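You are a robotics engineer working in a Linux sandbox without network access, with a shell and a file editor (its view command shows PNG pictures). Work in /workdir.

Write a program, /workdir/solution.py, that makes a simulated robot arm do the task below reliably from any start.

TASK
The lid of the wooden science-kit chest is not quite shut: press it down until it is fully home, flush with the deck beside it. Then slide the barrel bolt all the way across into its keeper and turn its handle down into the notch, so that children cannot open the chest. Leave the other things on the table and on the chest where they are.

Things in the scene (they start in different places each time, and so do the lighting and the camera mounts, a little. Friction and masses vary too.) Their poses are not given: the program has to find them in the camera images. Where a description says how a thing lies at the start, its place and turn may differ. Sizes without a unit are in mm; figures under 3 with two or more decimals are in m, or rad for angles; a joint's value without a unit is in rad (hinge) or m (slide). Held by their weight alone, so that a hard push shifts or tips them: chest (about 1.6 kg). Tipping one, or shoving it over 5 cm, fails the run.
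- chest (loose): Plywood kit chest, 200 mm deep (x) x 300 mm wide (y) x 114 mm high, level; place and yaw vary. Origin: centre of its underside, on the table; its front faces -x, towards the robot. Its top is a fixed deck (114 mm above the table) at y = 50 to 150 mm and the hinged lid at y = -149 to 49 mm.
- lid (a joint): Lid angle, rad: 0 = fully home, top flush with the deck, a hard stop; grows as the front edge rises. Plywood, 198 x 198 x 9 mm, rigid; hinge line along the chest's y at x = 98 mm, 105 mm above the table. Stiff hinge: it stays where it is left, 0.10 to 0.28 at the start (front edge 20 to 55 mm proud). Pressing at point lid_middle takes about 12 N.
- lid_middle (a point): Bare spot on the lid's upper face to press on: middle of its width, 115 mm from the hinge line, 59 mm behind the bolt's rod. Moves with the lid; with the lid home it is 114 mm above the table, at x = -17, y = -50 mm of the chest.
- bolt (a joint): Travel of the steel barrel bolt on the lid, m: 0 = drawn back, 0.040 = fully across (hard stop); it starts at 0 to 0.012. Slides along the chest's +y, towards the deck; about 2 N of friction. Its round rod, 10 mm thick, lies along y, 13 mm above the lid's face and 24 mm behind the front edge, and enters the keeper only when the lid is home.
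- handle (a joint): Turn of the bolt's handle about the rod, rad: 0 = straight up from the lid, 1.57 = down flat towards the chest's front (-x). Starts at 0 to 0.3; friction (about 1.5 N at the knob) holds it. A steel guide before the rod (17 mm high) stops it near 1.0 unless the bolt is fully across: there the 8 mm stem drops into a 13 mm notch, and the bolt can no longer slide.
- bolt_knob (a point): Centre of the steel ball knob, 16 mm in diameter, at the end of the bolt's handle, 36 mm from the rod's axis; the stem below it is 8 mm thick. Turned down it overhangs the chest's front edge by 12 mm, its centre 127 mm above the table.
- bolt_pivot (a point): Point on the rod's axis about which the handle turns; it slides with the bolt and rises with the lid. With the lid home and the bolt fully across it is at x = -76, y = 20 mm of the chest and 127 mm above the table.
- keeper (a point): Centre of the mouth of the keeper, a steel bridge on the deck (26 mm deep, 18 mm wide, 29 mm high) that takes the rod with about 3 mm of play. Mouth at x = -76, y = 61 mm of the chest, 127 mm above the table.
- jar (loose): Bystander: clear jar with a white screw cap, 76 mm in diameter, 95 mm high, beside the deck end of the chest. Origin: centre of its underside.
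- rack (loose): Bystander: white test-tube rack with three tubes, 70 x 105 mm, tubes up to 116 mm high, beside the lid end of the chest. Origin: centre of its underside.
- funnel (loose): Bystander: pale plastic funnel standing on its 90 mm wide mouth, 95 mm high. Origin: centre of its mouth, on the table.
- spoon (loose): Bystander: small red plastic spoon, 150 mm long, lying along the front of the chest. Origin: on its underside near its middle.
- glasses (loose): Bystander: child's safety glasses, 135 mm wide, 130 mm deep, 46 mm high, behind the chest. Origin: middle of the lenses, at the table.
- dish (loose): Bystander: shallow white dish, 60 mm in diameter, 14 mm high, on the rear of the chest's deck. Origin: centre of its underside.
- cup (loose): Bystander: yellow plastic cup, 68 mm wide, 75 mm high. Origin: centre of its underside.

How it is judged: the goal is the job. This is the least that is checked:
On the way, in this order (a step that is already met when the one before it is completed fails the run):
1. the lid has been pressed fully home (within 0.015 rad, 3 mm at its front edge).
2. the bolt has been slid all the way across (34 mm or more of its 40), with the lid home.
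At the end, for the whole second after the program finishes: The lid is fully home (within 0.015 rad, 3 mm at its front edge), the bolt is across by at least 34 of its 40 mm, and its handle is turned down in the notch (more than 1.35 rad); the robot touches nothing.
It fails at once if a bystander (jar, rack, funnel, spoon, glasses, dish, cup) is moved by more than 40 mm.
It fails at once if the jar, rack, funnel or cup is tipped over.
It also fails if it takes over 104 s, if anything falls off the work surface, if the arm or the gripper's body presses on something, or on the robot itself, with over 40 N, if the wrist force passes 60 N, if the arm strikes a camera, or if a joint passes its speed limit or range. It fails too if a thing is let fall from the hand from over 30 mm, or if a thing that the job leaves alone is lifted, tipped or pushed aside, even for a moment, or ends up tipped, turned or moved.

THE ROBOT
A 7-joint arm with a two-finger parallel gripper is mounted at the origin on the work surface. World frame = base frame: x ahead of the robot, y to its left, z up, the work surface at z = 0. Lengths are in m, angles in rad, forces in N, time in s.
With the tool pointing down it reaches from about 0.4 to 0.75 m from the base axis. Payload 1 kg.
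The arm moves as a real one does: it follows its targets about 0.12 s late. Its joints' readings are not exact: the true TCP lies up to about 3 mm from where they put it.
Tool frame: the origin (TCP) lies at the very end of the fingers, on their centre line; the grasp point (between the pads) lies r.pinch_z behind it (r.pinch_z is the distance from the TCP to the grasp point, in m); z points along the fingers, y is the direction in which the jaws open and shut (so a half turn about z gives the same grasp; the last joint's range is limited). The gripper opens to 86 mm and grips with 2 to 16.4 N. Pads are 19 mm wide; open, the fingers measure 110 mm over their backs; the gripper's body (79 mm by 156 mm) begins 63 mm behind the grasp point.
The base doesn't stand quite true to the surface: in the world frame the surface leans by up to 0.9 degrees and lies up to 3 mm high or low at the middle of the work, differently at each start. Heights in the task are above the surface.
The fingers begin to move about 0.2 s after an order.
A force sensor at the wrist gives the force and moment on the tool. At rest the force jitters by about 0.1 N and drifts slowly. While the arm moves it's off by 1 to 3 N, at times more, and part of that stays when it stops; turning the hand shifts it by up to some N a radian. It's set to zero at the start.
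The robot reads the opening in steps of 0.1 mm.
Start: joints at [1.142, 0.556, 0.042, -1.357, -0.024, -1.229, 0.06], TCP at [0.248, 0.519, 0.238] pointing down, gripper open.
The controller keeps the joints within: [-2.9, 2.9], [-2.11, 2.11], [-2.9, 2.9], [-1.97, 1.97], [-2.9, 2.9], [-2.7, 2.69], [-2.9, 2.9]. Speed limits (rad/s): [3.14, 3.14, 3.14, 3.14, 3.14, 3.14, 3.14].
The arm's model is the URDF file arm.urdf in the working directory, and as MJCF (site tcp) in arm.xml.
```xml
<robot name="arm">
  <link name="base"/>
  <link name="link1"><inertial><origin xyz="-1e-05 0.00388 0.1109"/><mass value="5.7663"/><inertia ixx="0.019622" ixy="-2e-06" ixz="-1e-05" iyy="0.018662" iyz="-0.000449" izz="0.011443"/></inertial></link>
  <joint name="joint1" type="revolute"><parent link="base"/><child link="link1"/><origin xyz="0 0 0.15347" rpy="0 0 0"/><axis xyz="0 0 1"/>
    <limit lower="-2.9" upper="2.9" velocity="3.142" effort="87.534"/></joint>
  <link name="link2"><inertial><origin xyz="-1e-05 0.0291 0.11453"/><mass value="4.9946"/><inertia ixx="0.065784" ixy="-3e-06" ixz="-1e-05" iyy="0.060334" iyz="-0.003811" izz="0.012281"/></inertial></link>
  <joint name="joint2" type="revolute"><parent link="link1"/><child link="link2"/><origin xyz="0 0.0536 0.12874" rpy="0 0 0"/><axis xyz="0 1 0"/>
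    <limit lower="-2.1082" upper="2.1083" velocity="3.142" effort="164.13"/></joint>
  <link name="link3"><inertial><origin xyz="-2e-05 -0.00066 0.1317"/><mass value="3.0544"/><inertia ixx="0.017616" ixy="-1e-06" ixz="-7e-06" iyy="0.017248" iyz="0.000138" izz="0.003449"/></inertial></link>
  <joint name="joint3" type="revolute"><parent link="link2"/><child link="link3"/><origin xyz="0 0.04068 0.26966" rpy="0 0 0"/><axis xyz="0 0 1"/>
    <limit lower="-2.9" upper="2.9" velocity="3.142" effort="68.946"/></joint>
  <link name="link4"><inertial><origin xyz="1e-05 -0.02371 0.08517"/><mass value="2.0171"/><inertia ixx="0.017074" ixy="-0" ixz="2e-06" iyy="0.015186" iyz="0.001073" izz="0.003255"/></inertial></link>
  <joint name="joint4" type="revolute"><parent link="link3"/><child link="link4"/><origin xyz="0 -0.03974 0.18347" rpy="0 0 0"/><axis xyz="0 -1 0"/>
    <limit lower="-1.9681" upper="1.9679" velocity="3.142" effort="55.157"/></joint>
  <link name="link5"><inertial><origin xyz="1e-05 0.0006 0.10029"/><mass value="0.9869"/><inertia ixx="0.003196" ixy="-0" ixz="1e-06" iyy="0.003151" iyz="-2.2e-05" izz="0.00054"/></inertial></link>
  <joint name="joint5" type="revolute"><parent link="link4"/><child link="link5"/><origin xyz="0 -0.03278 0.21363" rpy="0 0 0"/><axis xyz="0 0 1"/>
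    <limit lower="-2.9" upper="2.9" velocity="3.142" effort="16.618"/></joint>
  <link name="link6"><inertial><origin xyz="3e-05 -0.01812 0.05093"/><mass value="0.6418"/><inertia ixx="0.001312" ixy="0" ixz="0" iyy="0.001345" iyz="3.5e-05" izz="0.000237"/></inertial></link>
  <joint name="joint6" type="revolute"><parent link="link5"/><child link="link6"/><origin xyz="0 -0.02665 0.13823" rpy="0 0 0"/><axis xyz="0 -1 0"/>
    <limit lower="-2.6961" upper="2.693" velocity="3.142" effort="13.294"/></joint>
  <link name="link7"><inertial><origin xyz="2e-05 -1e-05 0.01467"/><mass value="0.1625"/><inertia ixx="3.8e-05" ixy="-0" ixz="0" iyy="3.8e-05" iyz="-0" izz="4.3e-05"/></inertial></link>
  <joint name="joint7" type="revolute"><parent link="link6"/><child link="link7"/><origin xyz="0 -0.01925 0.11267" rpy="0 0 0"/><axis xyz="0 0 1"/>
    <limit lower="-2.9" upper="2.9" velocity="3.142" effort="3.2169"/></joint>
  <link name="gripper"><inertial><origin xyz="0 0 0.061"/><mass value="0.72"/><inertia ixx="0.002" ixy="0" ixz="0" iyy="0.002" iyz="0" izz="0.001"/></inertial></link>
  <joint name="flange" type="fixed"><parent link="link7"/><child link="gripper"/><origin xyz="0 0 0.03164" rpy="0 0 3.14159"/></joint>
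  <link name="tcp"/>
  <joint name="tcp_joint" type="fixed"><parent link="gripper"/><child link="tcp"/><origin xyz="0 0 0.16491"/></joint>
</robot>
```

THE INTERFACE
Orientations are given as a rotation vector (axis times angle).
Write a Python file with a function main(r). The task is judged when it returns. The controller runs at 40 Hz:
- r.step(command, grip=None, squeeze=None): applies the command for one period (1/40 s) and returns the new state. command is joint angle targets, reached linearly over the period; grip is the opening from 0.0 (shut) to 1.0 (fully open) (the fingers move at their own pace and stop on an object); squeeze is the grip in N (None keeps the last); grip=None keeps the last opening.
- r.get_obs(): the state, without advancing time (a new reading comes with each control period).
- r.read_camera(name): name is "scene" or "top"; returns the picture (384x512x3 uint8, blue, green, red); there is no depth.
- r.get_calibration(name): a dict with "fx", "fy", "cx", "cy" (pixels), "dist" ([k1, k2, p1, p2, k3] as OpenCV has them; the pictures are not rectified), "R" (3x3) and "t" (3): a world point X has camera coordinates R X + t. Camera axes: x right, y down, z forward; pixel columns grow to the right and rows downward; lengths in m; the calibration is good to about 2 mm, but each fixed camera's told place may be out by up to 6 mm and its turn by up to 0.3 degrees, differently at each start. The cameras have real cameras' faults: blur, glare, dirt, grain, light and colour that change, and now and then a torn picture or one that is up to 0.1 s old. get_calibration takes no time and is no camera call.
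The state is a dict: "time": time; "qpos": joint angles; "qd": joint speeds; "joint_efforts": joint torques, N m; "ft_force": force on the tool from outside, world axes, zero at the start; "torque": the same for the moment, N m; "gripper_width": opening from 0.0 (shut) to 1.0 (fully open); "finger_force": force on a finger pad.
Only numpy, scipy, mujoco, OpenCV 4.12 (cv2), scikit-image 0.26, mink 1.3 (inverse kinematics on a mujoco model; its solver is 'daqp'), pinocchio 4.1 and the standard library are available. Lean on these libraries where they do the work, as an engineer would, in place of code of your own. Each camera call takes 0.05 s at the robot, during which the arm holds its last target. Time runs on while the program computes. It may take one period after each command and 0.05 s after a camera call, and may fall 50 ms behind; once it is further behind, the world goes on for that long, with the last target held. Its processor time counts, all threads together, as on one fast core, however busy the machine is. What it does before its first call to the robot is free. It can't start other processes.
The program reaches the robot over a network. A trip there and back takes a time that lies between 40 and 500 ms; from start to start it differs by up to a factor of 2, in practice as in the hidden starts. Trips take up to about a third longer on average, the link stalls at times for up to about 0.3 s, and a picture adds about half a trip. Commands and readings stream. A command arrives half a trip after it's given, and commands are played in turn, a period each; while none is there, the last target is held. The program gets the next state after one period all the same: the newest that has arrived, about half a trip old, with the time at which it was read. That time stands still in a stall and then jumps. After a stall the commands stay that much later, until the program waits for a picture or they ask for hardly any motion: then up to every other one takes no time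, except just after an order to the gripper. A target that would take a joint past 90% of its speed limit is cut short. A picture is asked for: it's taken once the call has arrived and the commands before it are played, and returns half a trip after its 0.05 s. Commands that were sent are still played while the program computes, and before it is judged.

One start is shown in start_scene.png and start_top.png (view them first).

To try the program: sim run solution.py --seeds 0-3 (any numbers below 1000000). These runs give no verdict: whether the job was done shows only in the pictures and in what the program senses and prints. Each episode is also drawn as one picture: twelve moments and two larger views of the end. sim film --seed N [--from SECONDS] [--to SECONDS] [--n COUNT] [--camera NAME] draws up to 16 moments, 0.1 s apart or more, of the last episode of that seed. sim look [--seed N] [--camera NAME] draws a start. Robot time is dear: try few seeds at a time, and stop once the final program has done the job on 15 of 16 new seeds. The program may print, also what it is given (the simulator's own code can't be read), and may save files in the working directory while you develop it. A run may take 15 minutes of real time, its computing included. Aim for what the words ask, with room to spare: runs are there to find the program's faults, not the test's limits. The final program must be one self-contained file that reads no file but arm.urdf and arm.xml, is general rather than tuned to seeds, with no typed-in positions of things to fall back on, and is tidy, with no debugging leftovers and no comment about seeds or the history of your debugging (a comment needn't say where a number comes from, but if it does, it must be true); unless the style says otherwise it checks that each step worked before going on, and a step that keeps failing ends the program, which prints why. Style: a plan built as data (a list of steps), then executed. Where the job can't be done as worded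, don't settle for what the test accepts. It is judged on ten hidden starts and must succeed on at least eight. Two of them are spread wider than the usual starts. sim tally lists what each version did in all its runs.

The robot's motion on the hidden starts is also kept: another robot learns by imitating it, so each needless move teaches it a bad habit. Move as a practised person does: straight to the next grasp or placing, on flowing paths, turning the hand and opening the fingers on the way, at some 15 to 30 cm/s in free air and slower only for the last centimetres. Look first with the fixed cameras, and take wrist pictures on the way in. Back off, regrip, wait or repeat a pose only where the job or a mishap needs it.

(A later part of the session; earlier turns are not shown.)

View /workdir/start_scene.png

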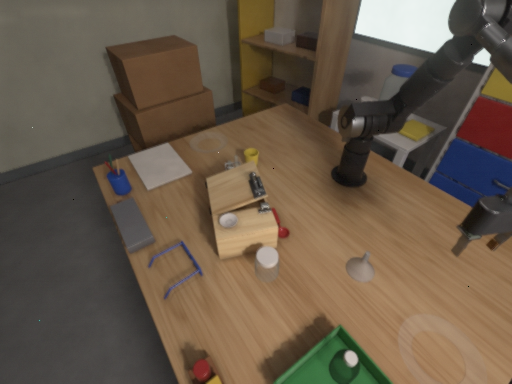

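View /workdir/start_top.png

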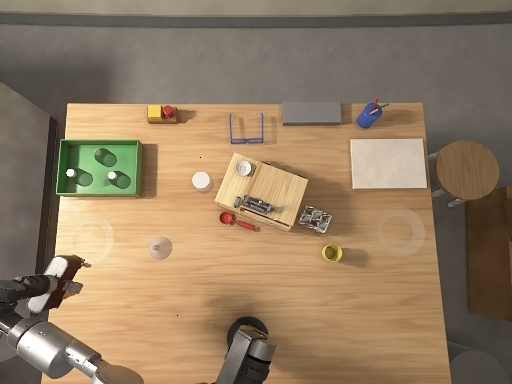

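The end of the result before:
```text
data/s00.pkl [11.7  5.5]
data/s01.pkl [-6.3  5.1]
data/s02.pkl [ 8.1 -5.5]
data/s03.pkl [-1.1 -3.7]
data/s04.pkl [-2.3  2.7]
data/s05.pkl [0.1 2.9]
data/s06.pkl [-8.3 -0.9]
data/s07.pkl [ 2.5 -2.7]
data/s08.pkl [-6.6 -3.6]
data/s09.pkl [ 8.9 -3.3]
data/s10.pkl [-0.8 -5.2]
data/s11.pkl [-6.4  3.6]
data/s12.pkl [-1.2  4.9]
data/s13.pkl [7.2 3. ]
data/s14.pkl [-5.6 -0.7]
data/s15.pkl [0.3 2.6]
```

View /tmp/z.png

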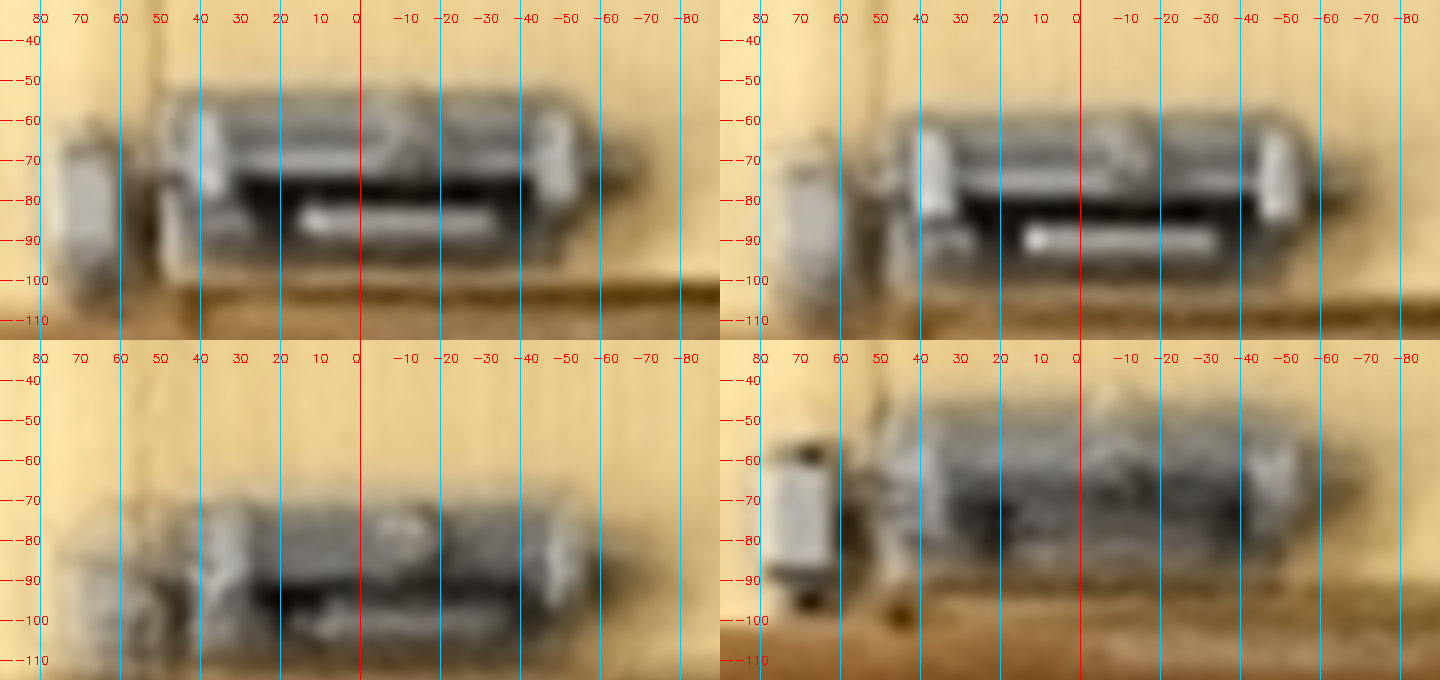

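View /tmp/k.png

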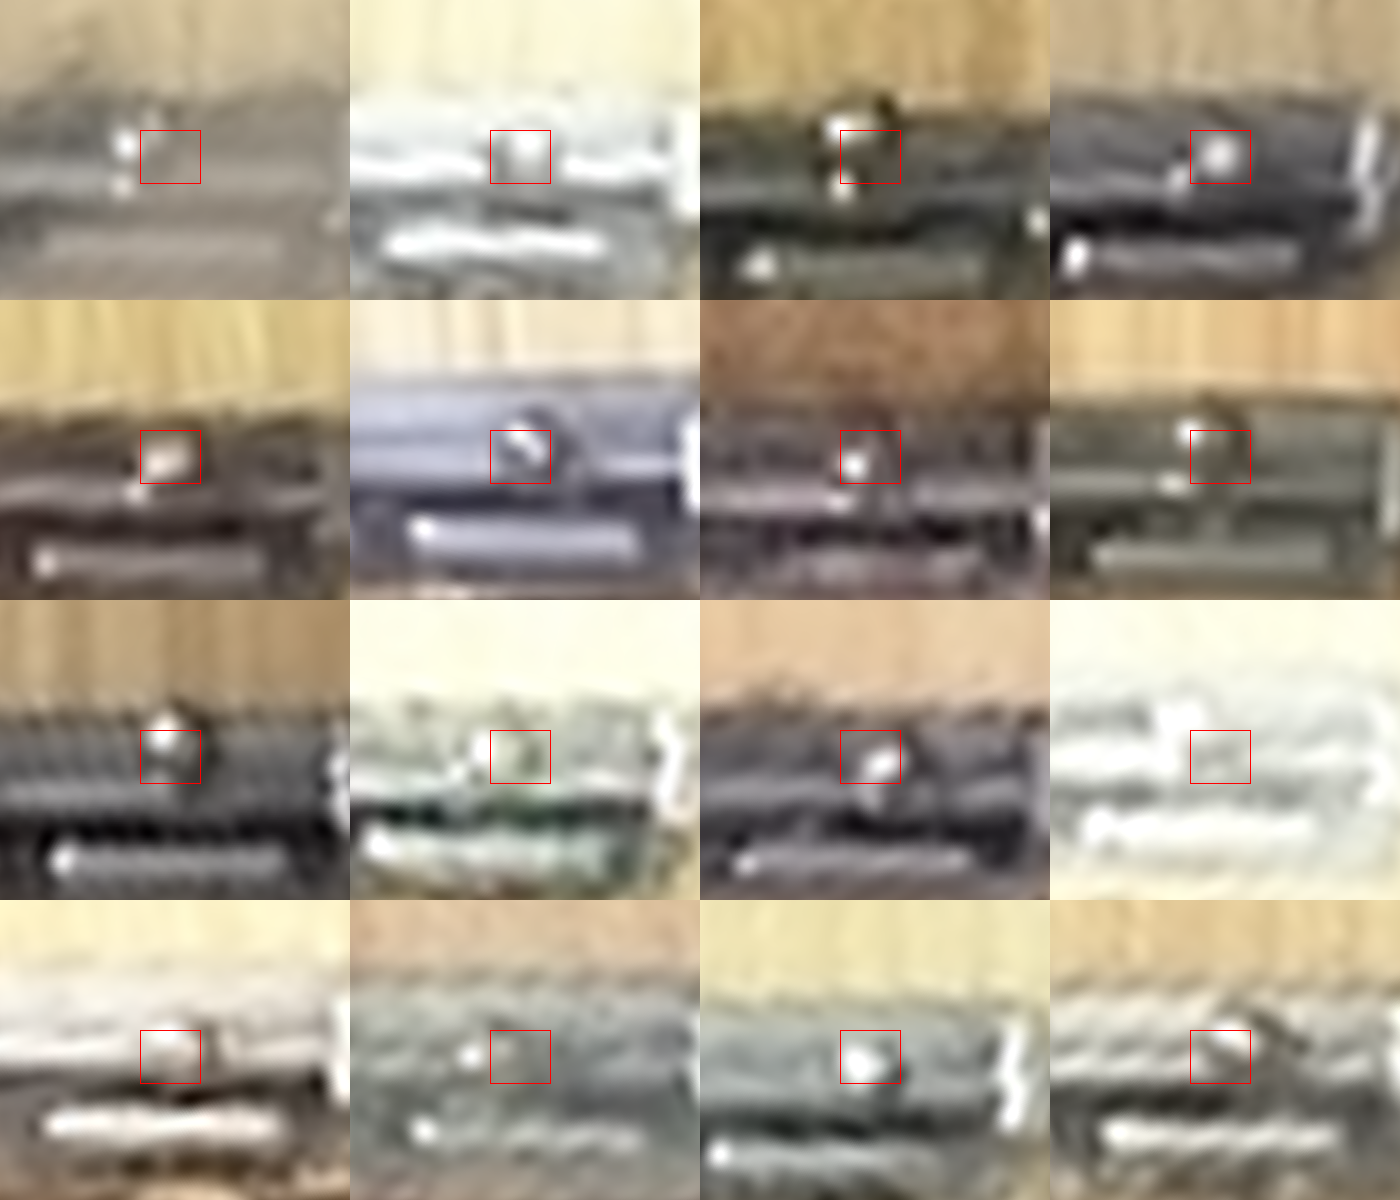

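```bash
cd /workdir; sed -i 's/^PLATE = .*/PLATE = ((-0.097, -0.054), (-0.052, 0.049))/' vis.py
cat >> vis.py <<'E'

def triangulate(views, p, sh):
    from scipy.optimize import least_squares
    ref = np.array([0,0,TOP])
    uv = [v.project(p[:3]+ref) + s for v, s in zip(views, sh)]
    def res(x):
        r = [(v.project(x+ref) - u) / v.f * np.linalg.norm(x+ref - v.centre) / 0.0035 for v, u in zip(views, uv)]
        return np.r_[r[0], r[1], x[2] / 0.002]
    return least_squares(res, p[:3], x_scale=1e-3).x
E
OMP_NUM_THREADS=1 python t1.py | cut -c1-95; python t2.py
cat > probe_tail.py <<'E'

import mujoco, mink, pickle, time
from scipy.spatial.transform import Rotation as Rot
class Arm:
    def __init__(s, r):
        s.r=r; s.m=mujoco.MjModel.from_xml_path('arm.xml'); s.c=mink.Configuration(s.m); s.d=mujoco.MjData(s.m)
        s.task=mink.FrameTask('tcp','site',1.0,0.3); s.post=mink.PostureTask(s.m,1e-3)
        s.o=r.get_obs(); s.c.update(s.o['qpos']); s.post.set_target(s.o['qpos'])
        s.p,R=s.fk(s.o['qpos']); s.yaw=np.arctan2(R[1,0],R[0,0]); s.log=[]; s.tag=''; print(R,s.yaw)
    def fk(s,q):
        s.d.qpos[:]=q; mujoco.mj_kinematics(s.m,s.d); return s.d.site_xpos[0].copy(), s.d.site_xmat[0].reshape(3,3).copy()
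    def step(s,p,yaw=None,**k):
        s.p=np.array(p); s.yaw=s.yaw if yaw is None else yaw
        R=Rot.from_euler('z',s.yaw).as_matrix()@np.diag([1,-1,-1.])
        s.task.set_target(mink.SE3.from_rotation_and_translation(mink.SO3.from_matrix(R),s.p))
        for _ in range(2):
            s.c.integrate_inplace(mink.solve_ik(s.c,[s.task],1,'daqp',damping=1e-6),1)
        s.o=s.r.step(s.c.q,**k); s.x=s.fk(s.o['qpos'])[0]; s.f=s.o['ft_force']
        s.log.append(dict(s.o,cmd=s.p,x=s.x,tag=s.tag,q=s.c.q))
    def move(s,p,T,yaw=None,**k):
        a,y=s.p,s.yaw; yaw=y if yaw is None else yaw; n=int(T*40)
        for i in range(1,n+1):
            u=i/n;u=u**3*(10-15*u+6*u*u); s.step(a+(p-a)*u,y+(yaw-y)*u,**k)
    def hold(s,T,**k): s.move(s.p,T,**k)
    def guard(s,d,v,L,F):
        f0=s.f.copy()
        for i in range(int(L/v*40)):
            s.step(s.p+d*v/40)
            if -(s.f-f0)@d>F: return True
def main(r):
    V=[View(r.get_calibration(n),[r.read_camera(n)]) for n in('top','scene')]
    p,sh,sc,_=fit(V); p[:3]=triangulate(V,p,sh); print(p)
    a=Arm(r)
    W=lambda x,y,z,lid=0: to_world(np.array([[x,y,z]]),1,np.r_[p[:4],lid])[0,0].astype(float)
    yaw=p[3]+np.pi*round((a.yaw-1.1-p[3])/np.pi)
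    ey=W(0,1,0)-W(0,0,0); ez=np.array([0,0,1.]); pics=[]
    try:
        a.tag='go'; t=W(-.007,-.05,TOP,p[4]); a.move(np.r_[t[:2],.25],3,yaw,grip=0,squeeze=16); a.move(t+[0,0,.012],1); a.hold(.6)
        a.tag='press'; b=W(-.007,-.05,TOP); d=(b-t)/np.linalg.norm(b-t)
        a.guard(d,.012,np.linalg.norm(b-t)+.005,22); a.tag='press2'
        f=a.f[2]; a.guard(d,.003,.025,25-f); a.hold(.8); z=a.x[2]-TOP; print('z',z,p[2]); p[2]=z
        a.tag='up'; a.move(a.p+[0,0,.07],1); a.move(W(-.081,-.014,.185),1,grip=.5); a.move(W(-.081,-.014,.155),1)
        pics.append(r.read_camera('scene'))
        a.tag='close'; a.hold(1.5,grip=0,squeeze=3); print('w',a.o['gripper_width']*86)
        a.tag='slide'; a.guard(ey,.015,.026,7); a.guard(ey,.004,.02,4); a.hold(.8); print('w',a.o['gripper_width']*86)
        a.tag='turn'; y=(a.p-W(0,0,0))@ey-.001; print('y',y)
        for th in np.linspace(.14,1.62,160):
            a.step(W(-.076-.036*np.sin(th),y,.127+.036*np.cos(th)-.0075))
            if np.linalg.norm(a.f)>20: break
        a.hold(.8); print('w',a.o['gripper_width']*86)
        a.tag='open'; a.hold(.8,grip=.35); a.move(a.p+[0,0,.08],1)
        pics.append(r.read_camera('scene'));pics.append(r.read_camera('top'))
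    finally:
        pickle.dump((p,a.log,pics),open('data/log_%d.pkl'%(time.time()*1e6),'wb'))
E
cat vis.py probe_tail.py > probe.py; sim run probe.py --seeds 4
cat > plot.py <<'E'
import pickle,glob,sys,numpy as np
np.set_printoptions(precision=1,suppress=True,linewidth=200,formatter={'float':lambda x:'%6.1f'%x})
p,L,_=pickle.load(open(sorted(glob.glob('data/log_*'))[int(sys.argv[1])],'rb'))
c,s=np.cos(p[3]),np.sin(p[3]);R=np.array([[c,s,0],[-s,c,0],[0,0,1]])
for l in L[::int(sys.argv[2])]:
    if len(sys.argv)>3 and l['tag'] not in sys.argv[3:]: continue
    print('%5.2f %-6s'%(l['time'],l['tag']),R@(l['cmd']-p[:3])*1e3,R@(l['x']-p[:3])*1e3,R@l['ft_force'],R@l['torque']*1e3,'%.1f %.1f'%(l['gripper_width']*86,l['finger_force']))
E
python plot.py -1 6; ls pics
```

```text
data/s00.pkl [ 0.562 -0.024  0.002 -0.359  0.237] [ 0.433 -1.728  0.458 -1.942] 107.9 [(120, 0.
data/s01.pkl [ 0.583 -0.018 -0.001  0.153  0.143] [-0.56   1.024 -1.055 -0.215] 107.5 [(129, 0.
data/s02.pkl [ 0.606  0.047  0.    -0.072  0.198] [ 0.803 -0.747  1.651 -0.178] 124.8 [(137, 0.
data/s03.pkl [ 0.616 -0.113 -0.002  0.199  0.12 ] [-0.204  0.166  0.533  0.741] 117.4 [(137, 0.
data/s04.pkl [ 0.608 -0.066  0.    -0.17   0.216] [-0.354  0.421 -0.291 -0.101] 117.4 [(135, 0.
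data/s05.pkl [ 0.522  0.102 -0.    -0.041  0.109] [-0.471 -0.185 -0.378 -0.104] 107.4 [(121, 0.
data/s06.pkl [0.535 0.037 0.    0.006 0.298] [-0.285  2.245  0.548  0.584] 108.5 [(124, 0.75), 
data/s07.pkl [0.506 0.018 0.    0.071 0.171] [ 0.048 -0.745  0.384  0.562] 124.2 [(144, 0.8), (
data/s08.pkl [ 0.468  0.203 -0.001  0.572  0.262] [0.441 1.419 0.135 0.669] 98.4 [(111, 0.9), (
data/s09.pkl [ 0.549 -0.061  0.002  0.166  0.218] [ 0.565 -1.048  1.267 -0.405] 115.8 [(135, 0.
data/s10.pkl [ 0.605 -0.039  0.001 -0.251  0.193] [-0.139 -0.05   0.513  1.049] 117.4 [(137, 0.
data/s11.pkl [ 0.493 -0.044  0.    -0.337  0.106] [-1.291  1.217 -0.233  0.37 ] 82.1 [(96, 0.59
data/s12.pkl [ 0.487  0.106  0.001 -0.158  0.129] [-0.686  0.114 -0.579 -0.305] 106.6 [(128, 0.
data/s13.pkl [ 0.622  0.098  0.001 -0.329  0.117] [-0.199 -1.299  0.139 -0.814] 97.5 [(113, 0.9
data/s14.pkl [ 0.53  -0.099 -0.002  0.274  0.234] [-0.642  0.443 -0.396  0.804] 108.2 [(125, 0.
data/s15.pkl [ 0.565  0.049 -0.    -0.303  0.173] [-0.547 -0.03  -0.018 -0.099] 106.6 [(121, 0.
data/s00.pkl [12.7  5.4]
data/s01.pkl [-6.3  5. ]
data/s02.pkl [ 7.9 -5.5]
data/s03.pkl [-0.9 -3.6]
data/s04.pkl [-2.3  2.4]
data/s05.pkl [-0.1  2.7]
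data/s06.pkl [-8.4 -2.3]
data/s07.pkl [ 2.4 -2.9]
data/s08.pkl [-6.7 -4. ]
data/s09.pkl [ 8.9 -2.9]
data/s10.pkl [-0.7 -4.8]
data/s11.pkl [-6.4  3.7]
data/s12.pkl [-1.3  4.6]
data/s13.pkl [7.2 3.1]
data/s14.pkl [-5.2 -0.5]
data/s15.pkl [0.3 2.5]
seed 4: ran (34.91 s, 0.25 s of it while the program computed)
  peaks (forces smoothed over 0.04 s; joint_speed as a share of its limit): {'wrist_N': 29.43, 'joint_speed': 0.26}
  printed:
    [ 6.07251455e-01 -6.58893902e-02  7.10491874e-07 -1.70414531e-01
      2.19045743e-01]
    [[ 4.30413247e-01  9.02628267e-01 -2.57863489e-03]
     [ 9.02631931e-01 -4.30412068e-01  1.02433667e-03]
     [-1.85280347e-04 -2.76844626e-03 -9.99996151e-01]] 1.1258457675593048
    z 0.003435216252040643 7.10491874114306e-07
    w 15.52705167173252
    w 15.52705167173252
    y 0.030875000527144557
    w 15.52705167173252
seed 4 drawn, picture: /workdir/pics/film_17_4.png
1 run
 1.05 go     [-454.7  515.7  234.9] [-454.7  515.7  234.9] [   0.4    0.7   -0.1] [  11.1  -11.5   16.3] 86.0 0.0
 1.19 go     [-453.9  514.7  234.9] [-454.7  515.7  234.9] [   0.4    0.5   -0.1] [   8.0  -17.4   14.4] 86.0 0.0
 1.35 go     [-449.9  509.7  235.0] [-454.6  515.7  234.9] [   0.5    0.4   -0.1] [  22.5  -20.4    3.3] 86.0 0.0
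 1.50 go     [-440.8  498.3  235.2] [-454.7  515.7  234.9] [   0.5    0.4   -0.1] [   8.2   -8.8   11.9] 86.0 0.0
 1.65 go     [-425.6  479.2  235.6] [-454.4  516.5  236.6] [   0.1    0.1    0.0] [  47.4    0.6   10.5] 66.1 0.0
 1.80 go     [-403.9  452.1  236.2] [-449.5  508.7  236.3] [   0.2    0.6   -0.2] [  31.1   17.0    4.2] 39.1 0.0
 1.95 go     [-375.9  417.1  236.9] [-436.8  493.1  236.0] [  -0.5    0.6    0.9] [  36.0   10.8    0.6] 11.6 0.0
 2.10 go     [-342.5  375.3  237.8] [-418.4  470.5  236.4] [  -0.6    0.1    0.7] [  33.9   26.6   -1.1] 0.5 0.0
 2.25 go     [-304.6  327.9  238.8] [-394.3  440.7  237.3] [  -0.5    0.0   -0.0] [  52.5   15.4    0.6] 0.4 0.0
 2.38 go     [-263.8  276.9  239.8] [-367.8  407.9  238.3] [   0.7    0.2   -0.9] [  36.3   16.5    4.6] 0.4 0.0
 2.55 go     [-221.6  224.0  240.9] [-329.0  359.7  239.7] [  -0.6   -0.1   -0.3] [  14.6   14.1    3.4] 0.4 0.0
 2.70 go     [-179.6  171.5  242.0] [-290.0  311.0  241.0] [   0.6    0.2   -0.6] [  36.1   -5.6   -6.4] 0.4 0.0
 2.86 go     [-139.6  121.5  243.0] [-246.5  256.3  242.7] [   0.7    0.3   -1.4] [  55.0  -32.5    4.0] 0.4 0.0
 3.01 go     [-103.1   75.8  244.0] [-205.9  202.0  244.7] [  -0.1    1.8   -0.6] [   5.6   -7.2    4.0] 0.4 0.0
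 3.15 go     [ -71.4   36.1  244.8] [-167.3  153.5  245.7] [   0.1    1.0    1.0] [  18.3   -9.3  -12.4] 0.4 0.0
 3.30 go     [ -45.5    3.7  245.5] [-128.7  104.8  246.6] [   1.5    1.1    0.8] [  12.1  -14.3   -7.2] 0.4 0.0
 3.45 go     [ -25.9  -20.7  246.0] [ -93.9   60.9  247.3] [   2.5    0.4    0.3] [  14.6  -12.4    1.6] 0.4 0.0
 3.60 go     [ -12.8  -37.1  246.3] [ -64.3   23.4  247.8] [   1.1    2.7    0.6] [  13.9  -35.2   -1.7] 0.4 0.0
 3.75 go     [  -5.6  -46.2  246.5] [ -40.7   -7.9  248.5] [   0.4    0.9    0.4] [  15.6  -10.2   -9.1] 0.4 0.0
 3.91 go     [  -2.8  -49.6  246.6] [ -23.1  -33.0  249.3] [  -0.4    0.5   -1.1] [  23.8  -20.1  -15.7] 0.4 0.0
 3.97 go     [  -2.5  -50.0  246.5] [ -18.3  -39.7  249.5] [   0.3   -0.1   -0.7] [  -6.5  -24.6    0.1] 0.4 0.0
 4.20 go     [  -2.5  -50.0  242.5] [  -5.7  -49.1  247.6] [   0.6    0.7   -0.2] [  19.4  -38.7   -8.6] 0.4 0.0
 4.35 go     [  -2.5  -50.0  226.5] [  -4.0  -49.2  247.0] [   0.2    0.8   -0.2] [  23.0  -14.6  -11.1] 0.4 0.0
 4.50 go     [  -2.5  -50.0  200.6] [  -2.9  -49.1  246.9] [   0.4    1.2   -0.2] [  30.3  -21.2  -18.6] 0.4 0.0
 4.66 go     [  -2.5  -50.0  173.1] [  -2.8  -49.9  246.0] [   0.1    1.3    0.1] [  18.6   31.9  -13.1] 0.4 0.0
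 4.80 go     [  -2.5  -50.0  153.2] [   0.1  -50.1  238.8] [   0.6    0.5    1.8] [  31.5    1.4   12.4] 0.4 0.0
 4.95 go     [  -2.5  -50.0  145.5] [  -1.3  -51.4  215.5] [  -0.8    1.3    0.2] [  18.5    0.0   -9.6] 0.4 0.0
 5.10 go     [  -2.5  -50.0  145.2] [  -1.6  -52.8  188.2] [   0.4    2.1   -0.6] [  27.4  -14.8   -4.6] 0.4 0.0
 5.26 go     [  -2.5  -50.0  145.2] [  -2.1  -52.8  161.9] [   1.0    0.6   -0.1] [  16.2  -12.8  -11.7] 0.4 0.0
 5.41 go     [  -2.5  -50.0  145.2] [  -2.5  -52.1  148.1] [   0.1    1.3   -0.6] [  36.2  -14.6   -8.3] 0.4 0.0
 5.56 go     [  -2.5  -50.0  145.2] [  -2.1  -50.8  145.8] [   0.2    1.3    0.0] [  29.1  -10.5   -1.3] 0.4 0.0
 5.71 press  [  -2.7  -50.0  144.3] [  -2.2  -50.2  145.5] [   0.3    1.2    0.2] [  22.7  -12.7   -9.9] 0.4 0.0
 5.86 press  [  -3.1  -50.0  142.5] [  -2.3  -50.0  145.4] [   0.1    1.0   -0.1] [  37.6   -8.8  -12.1] 0.4 0.0
 6.00 press  [  -3.4  -50.0  140.8] [  -2.4  -50.0  145.3] [   0.1    1.1    0.0] [  30.5   -2.4   -6.8] 0.4 0.0
 6.16 press  [  -3.8  -50.0  139.0] [  -2.6  -50.0  144.0] [   0.4    0.9   -0.5] [  25.6  -13.1   -4.8] 0.4 0.0
 6.29 press  [  -4.1  -50.0  137.2] [  -3.2  -50.0  141.9] [   0.1    0.9    0.5] [  19.8  -23.0   -2.6] 0.4 0.0
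 6.45 press  [  -4.5  -50.0  135.5] [  -3.5  -50.1  140.1] [   0.2    0.8    0.1] [  19.0  -13.3   -9.8] 0.4 0.0
 6.60 press  [  -4.8  -50.0  133.7] [  -3.8  -50.1  138.6] [  -0.1    1.3    2.5] [  62.7   53.3   -6.4] 0.4 1.0
 6.75 press  [  -5.2  -50.0  131.9] [  -3.8  -50.1  138.4] [  -0.9    1.5    6.7] [ 138.9  271.5  -11.7] 0.4 3.0
 6.91 press  [  -5.5  -50.0  130.2] [  -3.7  -50.1  138.3] [  -1.8    2.1   11.6] [ 213.1  513.5   -7.0] 0.4 5.2
 7.04 press  [  -5.8  -50.0  128.4] [  -4.1  -50.1  137.1] [  -2.3    1.9   11.8] [ 215.9  582.4  -13.7] 0.4 5.3
 7.21 press  [  -6.2  -50.0  126.6] [  -4.7  -50.2  135.0] [  -2.1    1.9   11.5] [ 217.1  588.8  -20.5] 0.4 5.3
 7.36 press  [  -6.5  -50.0  124.9] [  -5.2  -50.2  133.2] [  -2.1    2.3   11.4] [ 233.6  603.1  -13.1] 0.4 5.3
 7.50 press  [  -6.9  -50.0  123.1] [  -5.6  -50.2  131.5] [  -2.8    2.2   11.1] [ 242.0  626.2  -18.1] 0.4 5.3
 7.65 press  [  -7.2  -50.0  121.3] [  -6.0  -50.2  129.6] [  -2.7    2.6   10.9] [ 251.9  637.8  -25.2] 0.4 5.3
 7.81 press  [  -7.6  -50.0  119.6] [  -6.4  -50.2  127.7] [  -2.1    2.3   10.5] [ 263.6  619.9  -20.7] 0.4 5.3
 7.95 press  [  -7.9  -50.0  117.8] [  -6.8  -50.2  126.0] [  -2.6    3.2   10.8] [ 292.6  620.6  -36.3] 0.4 5.2
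 8.10 press2 [  -8.0  -50.0  117.4] [  -7.1  -50.2  124.3] [  -2.5    2.4   10.5] [ 291.2  613.7  -13.1] 0.4 5.2
 8.25 press2 [  -8.1  -50.0  116.9] [  -7.4  -50.2  122.4] [  -2.2    2.6   11.0] [ 239.4  604.4  -26.7] 0.4 5.2
 8.39 press2 [  -8.2  -50.0  116.5] [  -7.6  -50.2  121.0] [  -2.5    2.6   10.5] [ 237.9  574.5  -20.2] 0.4 5.2
 8.56 press2 [  -8.3  -50.0  116.0] [  -7.7  -50.2  120.5] [  -2.5    2.4   10.5] [ 222.0  585.9  -18.3] 0.4 5.2
 8.71 press2 [  -8.4  -50.0  115.6] [  -7.8  -50.2  120.1] [  -2.3    2.2   10.7] [ 229.6  588.1  -14.9] 0.4 5.2
 8.85 press2 [  -8.5  -50.0  115.1] [  -7.8  -50.2  119.7] [  -2.4    2.1   10.5] [ 220.7  580.2  -20.7] 0.4 5.2
 9.00 press2 [  -8.6  -50.0  114.7] [  -7.9  -50.2  119.2] [  -2.1    1.9   10.5] [ 220.7  577.9  -12.7] 0.4 5.2
 9.16 press2 [  -8.6  -50.0  114.3] [  -7.9  -50.2  118.7] [  -2.3    2.1   10.8] [ 229.7  571.1  -23.7] 0.4 5.2
 9.31 press2 [  -8.7  -50.0  113.8] [  -8.0  -50.2  118.3] [  -2.4    1.9   10.9] [ 218.7  563.3  -14.2] 0.4 5.2
 9.46 press2 [  -8.8  -50.0  113.4] [  -8.1  -50.2  117.9] [  -2.4    1.8   11.0] [ 219.9  564.4  -19.4] 0.4 5.2
 9.60 press2 [  -8.9  -50.0  112.9] [  -8.1  -50.2  117.5] [  -2.3    1.9   10.9] [ 218.5  548.0  -12.1] 0.4 5.2
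 9.76 press2 [  -9.0  -50.0  112.5] [  -8.2  -50.2  117.0] [  -2.1    1.8   10.7] [ 228.4  536.4  -16.8] 0.4 5.2
 9.90 press2 [  -9.1  -50.0  112.1] [  -8.2  -50.2  116.6] [  -2.3    1.7   10.7] [ 224.1  534.4   -8.6] 0.4 5.2
10.06 press2 [  -9.2  -50.0  111.6] [  -8.3  -50.2  116.1] [  -2.2    2.1   10.6] [ 241.6  525.2  -14.6] 0.4 5.2
10.18 press2 [  -9.3  -50.0  111.2] [  -8.3  -50.2  115.8] [  -2.2    2.2   10.8] [ 233.8  529.8  -15.8] 0.4 5.2
10.35 press2 [  -9.3  -50.0  110.7] [  -8.3  -50.2  115.3] [  -2.2    2.2   10.5] [ 232.0  517.2   -7.1] 0.4 5.2
10.51 press2 [  -9.4  -50.0  110.3] [  -8.4  -50.2  114.8] [  -2.5    2.0   10.9] [ 230.3  518.5  -17.1] 0.4 5.2
10.66 press2 [  -9.5  -50.0  109.8] [  -8.4  -50.2  114.4] [  -2.3    2.2   10.9] [ 245.5  505.9  -10.7] 0.4 5.3
10.80 press2 [  -9.6  -50.0  109.4] [  -8.4  -50.2  114.3] [  -2.5    2.2   11.9] [ 270.9  551.6  -17.4] 0.4 5.8
10.96 press2 [  -9.7  -50.0  109.0] [  -8.4  -50.2  114.3] [  -2.9    2.2   13.0] [ 221.8  605.3  -25.0] 0.4 6.3
11.10 press2 [  -9.8  -50.0  108.5] [  -8.4  -50.2  114.2] [  -3.2    2.4   14.0] [ 239.5  655.5  -28.7] 0.4 6.9
11.25 press2 [  -9.9  -50.0  108.1] [  -8.4  -50.2  114.2] [  -3.4    2.6   15.0] [ 279.7  715.7  -31.8] 0.4 7.4
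11.40 press2 [  -9.9  -50.0  107.6] [  -8.4  -50.2  114.2] [  -3.7    2.8   16.2] [ 309.0  770.6  -34.3] 0.4 8.0
11.55 press2 [ -10.0  -50.0  107.2] [  -8.4  -50.2  114.2] [  -3.9    2.7   17.4] [ 294.0  831.4  -32.7] 0.4 8.5
11.70 press2 [ -10.1  -50.0  106.8] [  -8.4  -50.2  114.2] [  -4.4    3.1   18.3] [ 351.4  892.2  -22.3] 0.4 9.1
11.85 press2 [ -10.2  -50.0  106.3] [  -8.4  -50.2  114.1] [  -4.5    3.2   19.8] [ 389.3  938.6  -36.2] 0.4 9.7
12.00 press2 [ -10.3  -50.0  105.9] [  -8.4  -50.2  114.1] [  -4.7    3.3   20.8] [ 408.6  991.1  -40.6] 0.4 10.3
12.15 press2 [ -10.4  -50.0  105.4] [  -8.4  -50.2  114.1] [  -5.0    3.3   21.9] [ 410.7 1047.0  -35.1] 0.4 10.8
12.30 press2 [ -10.5  -50.0  105.0] [  -8.4  -50.2  114.1] [  -5.3    3.6   23.1] [ 455.9 1101.4  -36.5] 0.4 11.4
12.45 press2 [ -10.6  -50.0  104.6] [  -8.4  -50.3  114.1] [  -5.5    3.9   24.2] [ 508.9 1156.4  -34.0] 0.4 12.0
12.61 press2 [ -10.6  -50.0  104.1] [  -8.4  -50.2  114.1] [  -5.8    4.0   25.4] [ 519.7 1228.4  -30.7] 0.4 12.6
12.75 press2 [ -10.7  -50.0  103.9] [  -8.4  -50.3  114.0] [  -6.2    4.2   26.7] [ 550.3 1275.0  -39.8] 0.4 13.1
12.90 press2 [ -10.7  -50.0  103.9] [  -8.4  -50.2  114.0] [  -6.3    4.0   27.7] [ 522.3 1327.7  -47.3] 0.4 13.7
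13.05 press2 [ -10.7  -50.0  103.9] [  -8.4  -50.3  114.0] [  -6.7    4.0   28.8] [ 530.3 1381.0  -35.4] 0.4 14.1
13.20 press2 [ -10.7  -50.0  103.9] [  -8.4  -50.2  114.0] [  -6.6    4.0   28.8] [ 537.0 1395.2  -44.6] 0.4 14.2
13.36 press2 [ -10.7  -50.0  103.9] [  -8.4  -50.2  114.0] [  -6.7    4.0   28.7] [ 524.8 1391.3  -44.7] 0.4 14.2
13.51 up     [ -10.7  -50.0  103.9] [  -8.4  -50.2  114.0] [  -6.5    4.1   28.8] [ 534.8 1391.1  -34.5] 0.4 14.2
13.65 up     [ -10.7  -50.0  106.7] [  -8.4  -50.3  114.0] [  -6.6    4.1   28.8] [ 545.5 1393.0  -46.9] 0.4 14.2
13.81 up     [ -10.7  -50.0  117.7] [  -8.4  -50.3  114.0] [  -6.7    4.0   28.7] [ 536.6 1389.4  -34.7] 0.4 14.2
13.95 up     [ -10.7  -50.0  135.6] [  -8.4  -50.2  114.0] [  -6.8    4.2   28.9] [ 530.0 1391.3  -32.8] 0.4 14.2
14.09 up     [ -10.7  -50.0  154.6] [  -8.4  -50.2  114.0] [  -2.8    2.9   25.0] [ 294.8  675.2  -41.6] 0.4 12.4
14.24 up     [ -10.7  -50.0  168.4] [ -14.4  -48.1  114.6] [  -0.4    0.8   -1.6] [  35.1   45.1   -2.6] 0.4 0.0
14.40 up     [ -10.7  -50.0  173.6] [ -12.3  -46.4  136.6] [   1.7    0.3    0.3] [  34.0  -44.5   -8.0] 0.4 0.0
14.55 up     [ -11.0  -49.9  173.9] [ -10.9  -48.7  158.2] [   0.2    1.0    0.8] [  10.3  -14.6    2.9] 0.4 0.0
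14.70 up     [ -16.2  -47.2  174.8] [ -10.6  -49.3  170.1] [  -0.4    1.0   -0.1] [  28.7   -7.0  -10.8] 0.4 0.0
14.86 up     [ -30.0  -40.1  176.9] [ -10.9  -49.6  173.1] [   0.2    0.9    0.0] [  19.5  -10.0   -9.6] 0.4 0.0
15.00 up     [ -49.1  -30.3  180.0] [ -11.0  -49.2  174.5] [   0.4    0.5   -0.2] [   4.7  -27.9   -8.8] 3.5 0.0
15.15 up     [ -67.1  -21.1  182.8] [ -19.3  -45.5  176.6] [   0.7    1.0   -1.0] [   4.2  -36.2   -5.4] 27.7 0.0
15.29 up     [ -78.2  -15.5  184.5] [ -34.9  -38.1  179.0] [   0.4    0.9    0.7] [  14.3  -23.3  -12.7] 42.0 0.0
15.46 up     [ -81.0  -14.0  185.0] [ -55.9  -26.6  182.9] [  -0.7    1.4    0.6] [  35.1    4.2  -11.2] 43.0 0.0
15.61 up     [ -81.0  -14.0  184.5] [ -71.2  -18.2  185.8] [  -0.1    1.5    0.2] [  46.0    9.5   -1.9] 43.0 0.0
15.75 up     [ -81.0  -14.0  181.1] [ -78.9  -14.5  186.1] [  -0.5    1.2    0.1] [  39.0   17.4   -6.2] 43.0 0.0
15.90 up     [ -81.0  -14.0  174.2] [ -80.5  -14.4  185.3] [   0.2    0.7    0.4] [  14.8  -14.2   -5.3] 43.0 0.0
16.05 up     [ -81.0  -14.0  165.8] [ -80.5  -14.3  184.6] [  -0.1    0.9    0.0] [  29.1   -3.2  -10.2] 43.0 0.0
16.19 up     [ -81.0  -14.0  158.9] [ -80.3  -14.5  182.6] [  -0.7    0.8    0.3] [  16.8   13.3   -6.6] 43.0 0.0
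16.36 up     [ -81.0  -14.0  155.5] [ -80.9  -14.9  173.1] [  -0.2    1.1   -0.2] [   9.3    3.9   -3.5] 43.0 0.0
16.95 close  [ -81.0  -14.0  155.0] [ -80.9  -14.1  155.3] [  -0.0    0.9    0.2] [  10.1   -3.1   -7.3] 43.0 0.0
17.11 close  [ -81.0  -14.0  155.0] [ -80.9  -14.1  155.2] [  -0.1    0.8    0.2] [  13.2   -4.5   -5.2] 43.0 0.0
17.26 close  [ -81.0  -14.0  155.0] [ -80.9  -14.1  155.1] [  -0.0    0.8    0.1] [  16.4    1.2  -13.7] 43.0 0.0
17.42 close  [ -81.0  -14.0  155.0] [ -81.0  -14.0  155.1] [   0.0    0.8    0.2] [  13.7    0.7   -9.9] 42.3 0.0
17.57 close  [ -81.0  -14.0  155.0] [ -81.0  -14.0  155.1] [  -0.1    0.9    0.1] [  16.5   -1.8  -10.4] 20.2 0.0
17.71 close  [ -81.0  -14.0  155.0] [ -81.0  -14.2  155.1] [   0.1    0.8    0.1] [ -41.4  -14.9  -15.0] 15.5 3.0
17.87 close  [ -81.0  -14.0  155.0] [ -81.0  -14.2  155.1] [   0.1    0.8    0.2] [ -26.4   -8.8  -11.0] 15.5 3.0
18.01 close  [ -81.0  -14.0  155.0] [ -81.0  -14.2  155.1] [   0.3    0.8    0.1] [ -33.4  -16.0  -18.2] 15.5 3.0
18.16 close  [ -81.0  -14.0  155.0] [ -81.0  -14.2  155.1] [   0.2    0.9    0.1] [ -22.4  -12.8   -4.9] 15.5 3.0
18.30 close  [ -81.0  -14.0  155.0] [ -81.0  -14.2  155.0] [  -0.1    0.7    1.6] [  10.2   21.0   -0.9] 15.5 3.0
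18.46 slide  [ -81.0  -13.6  155.0] [ -81.0  -14.2  155.0] [  -0.0    0.9    1.9] [  22.6   24.7  -11.2] 15.5 3.0
18.61 slide  [ -81.0  -11.4  155.0] [ -81.0  -14.2  155.0] [  -0.0    0.7    1.9] [  -7.9   46.5   -9.0] 15.5 3.0
18.77 slide  [ -81.0   -9.1  155.0] [ -81.0  -14.2  155.0] [  -0.0    0.7    2.0] [ -19.1   38.6    0.2] 15.5 3.0
18.91 slide  [ -81.0   -6.9  155.0] [ -81.0  -14.2  155.0] [   0.0    0.6    2.0] [ -27.8   32.3   -4.9] 15.5 3.0
19.05 slide  [ -81.0   -4.6  155.0] [ -81.0  -14.0  155.1] [   0.3   -1.4    1.2] [-378.3    2.0   -3.2] 15.5 3.0
19.22 slide  [ -81.0   -2.4  155.0] [ -81.0  -10.7  155.1] [   0.3   -1.2    0.9] [-355.4  -62.8   -4.4] 15.5 3.0
19.36 slide  [ -81.0   -0.1  155.0] [ -81.0   -7.7  155.0] [   0.2   -1.1    2.7] [-363.1  -48.1  -11.4] 15.5 3.0
19.51 slide  [ -81.0    2.1  155.0] [ -81.0   -4.8  154.9] [   0.4   -1.0    3.1] [-356.4  -94.2  -12.8] 15.5 3.0
19.67 slide  [ -81.0    4.4  155.0] [ -81.1   -1.9  154.9] [   0.8   -1.0    4.1] [-373.5 -105.6  -10.3] 15.5 3.0
19.81 slide  [ -81.0    6.6  155.0] [ -81.7    0.3  154.7] [   0.1   -0.7    4.2] [-362.9  -83.5   -7.5] 15.5 3.0
19.95 slide  [ -81.0    8.9  155.0] [ -82.0    2.7  154.6] [  -0.1   -0.6    4.0] [-352.2   10.5  -16.2] 15.5 3.0
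20.12 slide  [ -81.0   11.1  155.0] [ -81.9    5.2  154.6] [  -0.5   -0.9    3.8] [-366.0   78.9  -15.9] 15.5 3.0
20.27 slide  [ -81.0   12.3  155.0] [ -81.9    7.4  154.6] [  -0.4   -1.0    3.7] [-372.3  143.5   -3.3] 15.5 3.0
20.41 slide  [ -81.0   12.9  155.0] [ -81.9    9.6  154.6] [  -0.6   -0.8    3.5] [-352.3  205.9    0.2] 15.5 3.0
20.56 slide  [ -81.0   13.5  155.0] [ -81.9   11.7  154.6] [  -1.0   -1.0    3.2] [-353.1  250.1   -6.9] 15.5 3.0
20.71 slide  [ -81.0   14.1  155.0] [ -81.8   12.5  154.6] [  -1.5   -1.3    3.1] [-365.4  299.7  -11.6] 15.5 3.0
20.85 slide  [ -81.0   14.7  155.0] [ -81.8   13.1  154.7] [  -1.7   -1.3    2.7] [-371.6  330.7  -10.0] 15.5 3.0
21.00 slide  [ -81.0   15.3  155.0] [ -81.8   13.7  154.7] [  -2.1   -1.1    2.3] [-366.0  355.0   -3.9] 15.5 3.0
21.16 slide  [ -81.0   15.9  155.0] [ -81.7   14.4  154.7] [  -2.4   -1.2    2.3] [-368.2  368.5  -21.3] 15.5 3.0
21.31 slide  [ -81.0   16.5  155.0] [ -81.6   15.1  154.8] [  -1.9   -1.2    1.9] [-378.4  354.9    3.6] 15.5 3.0
21.46 slide  [ -81.0   17.1  155.0] [ -81.2   15.7  154.9] [  -1.9   -1.0    1.7] [-363.1  335.2  -21.6] 15.5 3.0
21.62 slide  [ -81.0   17.7  155.0] [ -81.1   16.3  154.9] [  -2.0   -0.9    1.4] [-356.1  338.3   -8.4] 15.5 3.0
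21.77 slide  [ -81.0   18.3  155.0] [ -81.1   16.9  154.9] [  -1.8   -0.8    1.4] [-353.2  314.5   -4.4] 15.5 3.0
21.92 slide  [ -81.0   18.9  155.0] [ -81.0   17.5  154.9] [  -1.8   -0.9    1.2] [-366.6  308.5   -7.0] 15.5 3.0
22.07 slide  [ -81.0   19.5  155.0] [ -81.0   18.2  155.0] [  -1.4   -0.8    0.8] [-350.5  301.5   -6.9] 15.5 3.0
22.21 slide  [ -81.0   20.1  155.0] [ -80.9   18.7  155.0] [  -1.2   -0.7    0.3] [-351.9  280.9  -13.2] 15.5 3.0
22.36 slide  [ -81.0   20.7  155.0] [ -80.8   19.2  155.0] [  -1.4   -0.7    1.5] [-350.6  332.8  -13.9] 15.5 3.0
22.51 slide  [ -81.0   21.3  155.0] [ -80.8   19.8  155.0] [  -1.6   -0.7    1.6] [-356.3  326.2   -9.7] 15.5 3.0
22.66 slide  [ -81.0   21.9  155.0] [ -80.8   20.4  155.0] [  -1.7   -0.8    1.3] [-354.3  307.4  -18.0] 15.5 3.0
22.81 slide  [ -81.0   22.5  155.0] [ -80.8   21.0  155.0] [  -1.8   -0.9    1.4] [-351.9  305.7  -10.8] 15.5 3.0
22.97 slide  [ -81.0   23.1  155.0] [ -80.8   21.4  155.0] [  -1.3   -1.1    1.1] [-385.9  303.2   -9.8] 15.5 3.0
23.09 slide  [ -81.0   23.7  155.0] [ -80.8   21.4  155.0] [  -1.5   -1.7    1.2] [-493.3  307.6  -12.4] 15.5 3.0
23.25 slide  [ -81.0   24.3  155.0] [ -80.8   21.5  155.0] [  -1.3   -2.6    0.9] [-662.8  264.5  -20.7] 15.5 3.0
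23.42 slide  [ -81.0   24.9  155.0] [ -80.6   22.3  155.0] [  -1.0   -2.8    0.4] [-717.6  191.2  -23.6] 15.5 3.0
23.56 slide  [ -81.0   25.5  155.0] [ -80.3   23.9  155.0] [  -0.1   -2.3   -0.1] [-644.9   75.9  -37.7] 15.5 3.0
23.71 slide  [ -81.0   26.1  155.0] [ -80.3   24.3  155.0] [   0.0   -3.1   -0.4] [-676.3   -1.3  -24.1] 15.5 3.0
23.87 slide  [ -81.0   26.7  155.0] [ -80.4   25.2  155.0] [   0.6   -2.7   -0.5] [-660.7  -73.4  -33.5] 15.5 3.0
24.02 slide  [ -81.0   27.3  155.0] [ -80.4   25.7  155.0] [   0.7   -2.5   -0.6] [-652.3 -130.2  -18.4] 15.5 3.0
24.16 slide  [ -81.0   27.9  155.0] [ -80.5   26.3  155.0] [   1.0   -2.7   -0.6] [-652.2 -162.9  -24.6] 15.5 3.0
24.31 slide  [ -81.0   28.5  155.0] [ -80.6   26.9  155.0] [   1.0   -2.7   -0.6] [-654.0 -183.1  -18.6] 15.5 3.0
24.44 slide  [ -81.0   29.1  155.0] [ -80.8   27.6  155.0] [   0.9   -2.5   -0.7] [-638.5 -173.8  -19.6] 15.5 3.0
24.61 slide  [ -81.0   29.7  155.0] [ -80.9   28.2  155.0] [   1.0   -2.4   -0.6] [-648.3 -186.1  -14.3] 15.5 3.0
24.76 slide  [ -81.0   30.3  155.0] [ -81.0   28.8  155.0] [   1.3   -2.3   -0.3] [-645.9 -182.8  -26.9] 15.5 3.0
24.91 slide  [ -81.0   30.9  155.0] [ -81.0   29.5  155.0] [   0.7   -2.8   -0.4] [-671.8 -146.9  -21.4] 15.5 3.0
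25.06 slide  [ -81.0   31.5  155.0] [ -81.1   30.0  155.0] [   0.7   -2.8   -0.0] [-683.2 -130.4  -23.6] 15.5 3.0
25.21 slide  [ -81.0   31.9  155.0] [ -81.1   30.5  155.0] [   0.8   -2.5    0.0] [-693.7 -121.7  -31.0] 15.5 3.0
25.36 slide  [ -81.0   31.9  155.0] [ -81.2   31.1  155.0] [   0.4   -2.9    0.2] [-710.2  -93.9  -31.7] 15.5 3.0
25.51 slide  [ -81.0   31.9  155.0] [ -81.2   31.7  155.0] [   0.3   -3.2    0.0] [-703.9  -68.7  -13.4] 15.5 3.0
25.66 slide  [ -81.0   31.9  155.0] [ -81.2   31.9  155.0] [   0.2   -2.9    0.2] [-687.7  -59.8  -21.8] 15.5 3.0
25.81 slide  [ -81.0   31.9  155.0] [ -81.2   31.9  155.0] [   0.3   -2.8    0.3] [-688.4  -60.4  -23.1] 15.5 3.0
25.96 slide  [ -81.0   31.9  155.0] [ -81.2   31.9  155.0] [   0.4   -2.7    0.2] [-692.6  -56.3  -15.6] 15.5 3.0
26.12 turn   [ -82.7   30.9  154.9] [ -81.2   31.9  155.0] [   0.3   -2.8    0.1] [-694.2  -51.6  -34.0] 15.5 3.0
26.25 turn   [ -84.6   30.9  154.4] [ -81.2   31.9  155.0] [   0.4   -2.6    0.1] [-696.4  -51.8  -24.7] 15.5 3.0
26.42 turn   [ -86.6   30.9  153.9] [ -81.2   32.0  155.0] [   0.4   -3.1    0.3] [-722.1  -46.3  -20.1] 15.5 3.0
26.56 turn   [ -88.5   30.9  153.3] [ -81.2   31.9  154.8] [  -0.1   -3.0    3.3] [-717.4   39.0  -23.2] 15.5 3.0
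26.72 turn   [ -90.3   30.9  152.5] [ -83.5   32.0  153.4] [  -0.2   -2.7    6.1] [-695.7   58.7   -9.3] 15.5 3.0
26.86 turn   [ -92.2   30.9  151.7] [ -85.5   32.0  152.5] [  -0.2   -2.5    5.0] [-687.2   39.8  -12.3] 15.5 3.0
26.99 turn   [ -93.9   30.9  150.7] [ -87.8   32.1  151.6] [   0.5   -2.1    2.4] [-619.7 -123.0  -21.7] 15.5 3.0
27.16 turn   [ -95.7   30.9  149.7] [ -90.0   32.2  150.8] [   2.6   -1.2   -1.0] [-547.0 -457.0   -6.9] 15.5 3.0
27.31 turn   [ -97.3   30.9  148.5] [ -92.0   32.8  150.3] [   3.4   -0.6   -2.6] [-339.7 -604.8   -6.3] 15.5 3.0
27.45 turn   [ -98.9   30.9  147.3] [ -93.6   33.0  149.8] [   4.0   -0.0   -2.9] [-168.6 -693.3  -18.2] 15.5 3.0
27.61 turn   [-100.4   30.9  146.0] [ -95.5   33.0  149.0] [   3.7    0.8   -3.2] [  14.7 -755.4  -14.7] 15.5 3.0
27.76 turn   [-101.8   30.9  144.6] [ -97.6   32.8  148.1] [   3.6    1.5   -2.5] [ 168.2 -679.9   -6.5] 15.5 3.0
27.90 turn   [-103.2   30.9  143.1] [ -99.3   32.6  147.1] [   3.0    2.7   -1.0] [ 314.2 -598.7   -3.6] 15.5 3.0
28.06 turn   [-104.5   30.9  141.5] [-101.1   32.1  145.7] [   2.5    3.1   -0.8] [ 370.9 -502.4   -0.5] 15.5 3.0
28.21 turn   [-105.7   30.9  139.9] [-102.7   31.3  144.3] [   2.1    2.9   -0.3] [ 379.8 -423.7   -6.0] 15.5 3.0
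28.36 turn   [-106.8   30.9  138.2] [-104.2   31.0  142.7] [   2.0    2.4    0.8] [ 375.2 -312.8   -1.2] 15.5 3.0
28.51 turn   [-107.8   30.9  136.5] [-105.4   30.9  141.2] [   1.3    2.6    1.0] [ 375.6 -224.1    3.8] 15.5 3.0
28.67 turn   [-108.7   30.9  134.7] [-106.6   30.9  139.7] [   0.7    2.6    2.0] [ 381.3 -155.5   -4.4] 15.5 3.0
28.81 turn   [-109.4   30.9  132.8] [-107.4   30.9  138.4] [   0.7    3.2    1.6] [ 399.5  -99.5   -4.5] 15.5 3.0
28.97 turn   [-110.1   30.9  130.9] [-108.2   30.8  137.1] [  -0.1    3.1    1.9] [ 397.0  -46.1  -14.7] 15.5 3.0
29.09 turn   [-110.7   30.9  129.0] [-108.8   30.8  136.0] [   0.2    3.6    1.8] [ 418.2  -13.0   -5.7] 15.5 3.0
29.27 turn   [-111.2   30.9  127.1] [-109.9   30.5  133.6] [  -0.6    2.7    1.6] [ 408.3   92.3    3.2] 15.5 3.0
29.40 turn   [-111.6   30.9  125.1] [-110.9   30.2  131.1] [  -0.8    3.2    2.1] [ 446.1  179.8   -4.4] 15.5 3.0
29.56 turn   [-111.8   30.9  123.1] [-111.6   30.2  128.6] [  -1.5    3.3    2.0] [ 523.3  284.7   -0.9] 15.5 3.0
29.71 turn   [-112.0   30.9  121.1] [-112.0   30.2  126.6] [  -1.7    4.1    2.2] [ 624.3  344.9   -0.1] 15.5 3.0
29.86 turn   [-112.0   30.9  119.1] [-112.3   30.3  124.6] [  -1.9    3.7    2.4] [ 560.9  394.7   -3.2] 15.5 3.0
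30.00 turn   [-112.0   30.9  117.7] [-112.5   30.3  122.5] [  -1.8    2.7    2.2] [ 397.1  416.2   -2.3] 15.5 3.0
30.16 turn   [-112.0   30.9  117.7] [-112.6   30.4  120.3] [  -2.6    2.2    2.1] [ 218.5  449.1  -15.2] 15.5 3.0
30.32 turn   [-112.0   30.9  117.7] [-112.6   30.5  118.2] [  -2.4    1.6    1.4] [  21.8  448.6  -22.7] 15.5 3.0
30.46 turn   [-112.0   30.9  117.7] [-112.5   30.5  117.6] [  -2.5    1.2    1.3] [   6.3  487.2  -20.6] 15.5 3.0
30.61 turn   [-112.0   30.9  117.7] [-112.5   30.5  117.5] [  -2.8    1.3    1.3] [   1.2  519.4  -14.0] 15.5 3.0
30.76 turn   [-112.0   30.9  117.7] [-112.5   30.6  117.5] [  -2.9    1.2    1.1] [ -14.9  538.7  -15.9] 15.5 3.0
30.91 open   [-112.0   30.9  117.7] [-112.5   30.6  117.4] [  -3.0    1.4    1.0] [ -26.2  550.7  -14.6] 15.5 3.0
31.06 open   [-112.0   30.9  117.7] [-112.5   30.6  117.4] [  -3.1    1.3    1.0] [ -35.4  552.8   -6.4] 15.5 3.0
31.21 open   [-112.0   30.9  117.7] [-112.5   30.6  117.4] [  -2.9    1.1    0.9] [ -53.1  560.0  -12.0] 15.5 3.0
31.36 open   [-112.0   30.9  117.7] [-109.9   31.2  117.7] [  -0.7    0.7    0.4] [  24.7   48.8  -14.8] 27.1 0.0
31.52 open   [-112.0   30.9  117.7] [-110.0   31.0  117.7] [  -0.7    0.7    0.4] [   3.9   44.0  -12.2] 30.0 0.0
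31.66 open   [-112.0   30.9  118.4] [-109.8   31.0  117.6] [  -0.7    0.9    0.5] [  19.8    0.8   -7.4] 30.1 0.0
31.81 open   [-112.0   30.9  126.0] [-109.6   31.1  117.6] [  -0.0    1.1   -0.2] [  20.6  -22.9   -4.4] 30.1 0.0
31.96 open   [-112.0   30.9  143.1] [-109.7   31.1  117.5] [   0.4    0.8    0.1] [  17.4  -12.3   -4.2] 30.1 0.0
32.12 open   [-112.0   30.9  165.2] [-112.6   31.2  117.5] [  -0.9    0.5   -1.1] [  -5.9   19.9   -5.7] 30.1 0.0
32.26 open   [-112.0   30.9  184.7] [-113.4   32.1  126.9] [  -0.1    1.0   -0.7] [  35.1  -12.0   -5.9] 30.1 0.0
32.42 open   [-112.0   30.9  195.6] [-111.8   30.9  150.6] [   0.4    0.7   -0.2] [  10.7  -24.2  -14.4] 30.1 0.0
32.57 open   [-112.0   30.9  197.7] [-111.5   31.4  172.5] [  -0.0    0.3   -0.1] [  53.8  -15.9  -11.9] 30.1 0.0
film_17_4.png
look_1.png
look_2.png
part_0_0.png
```

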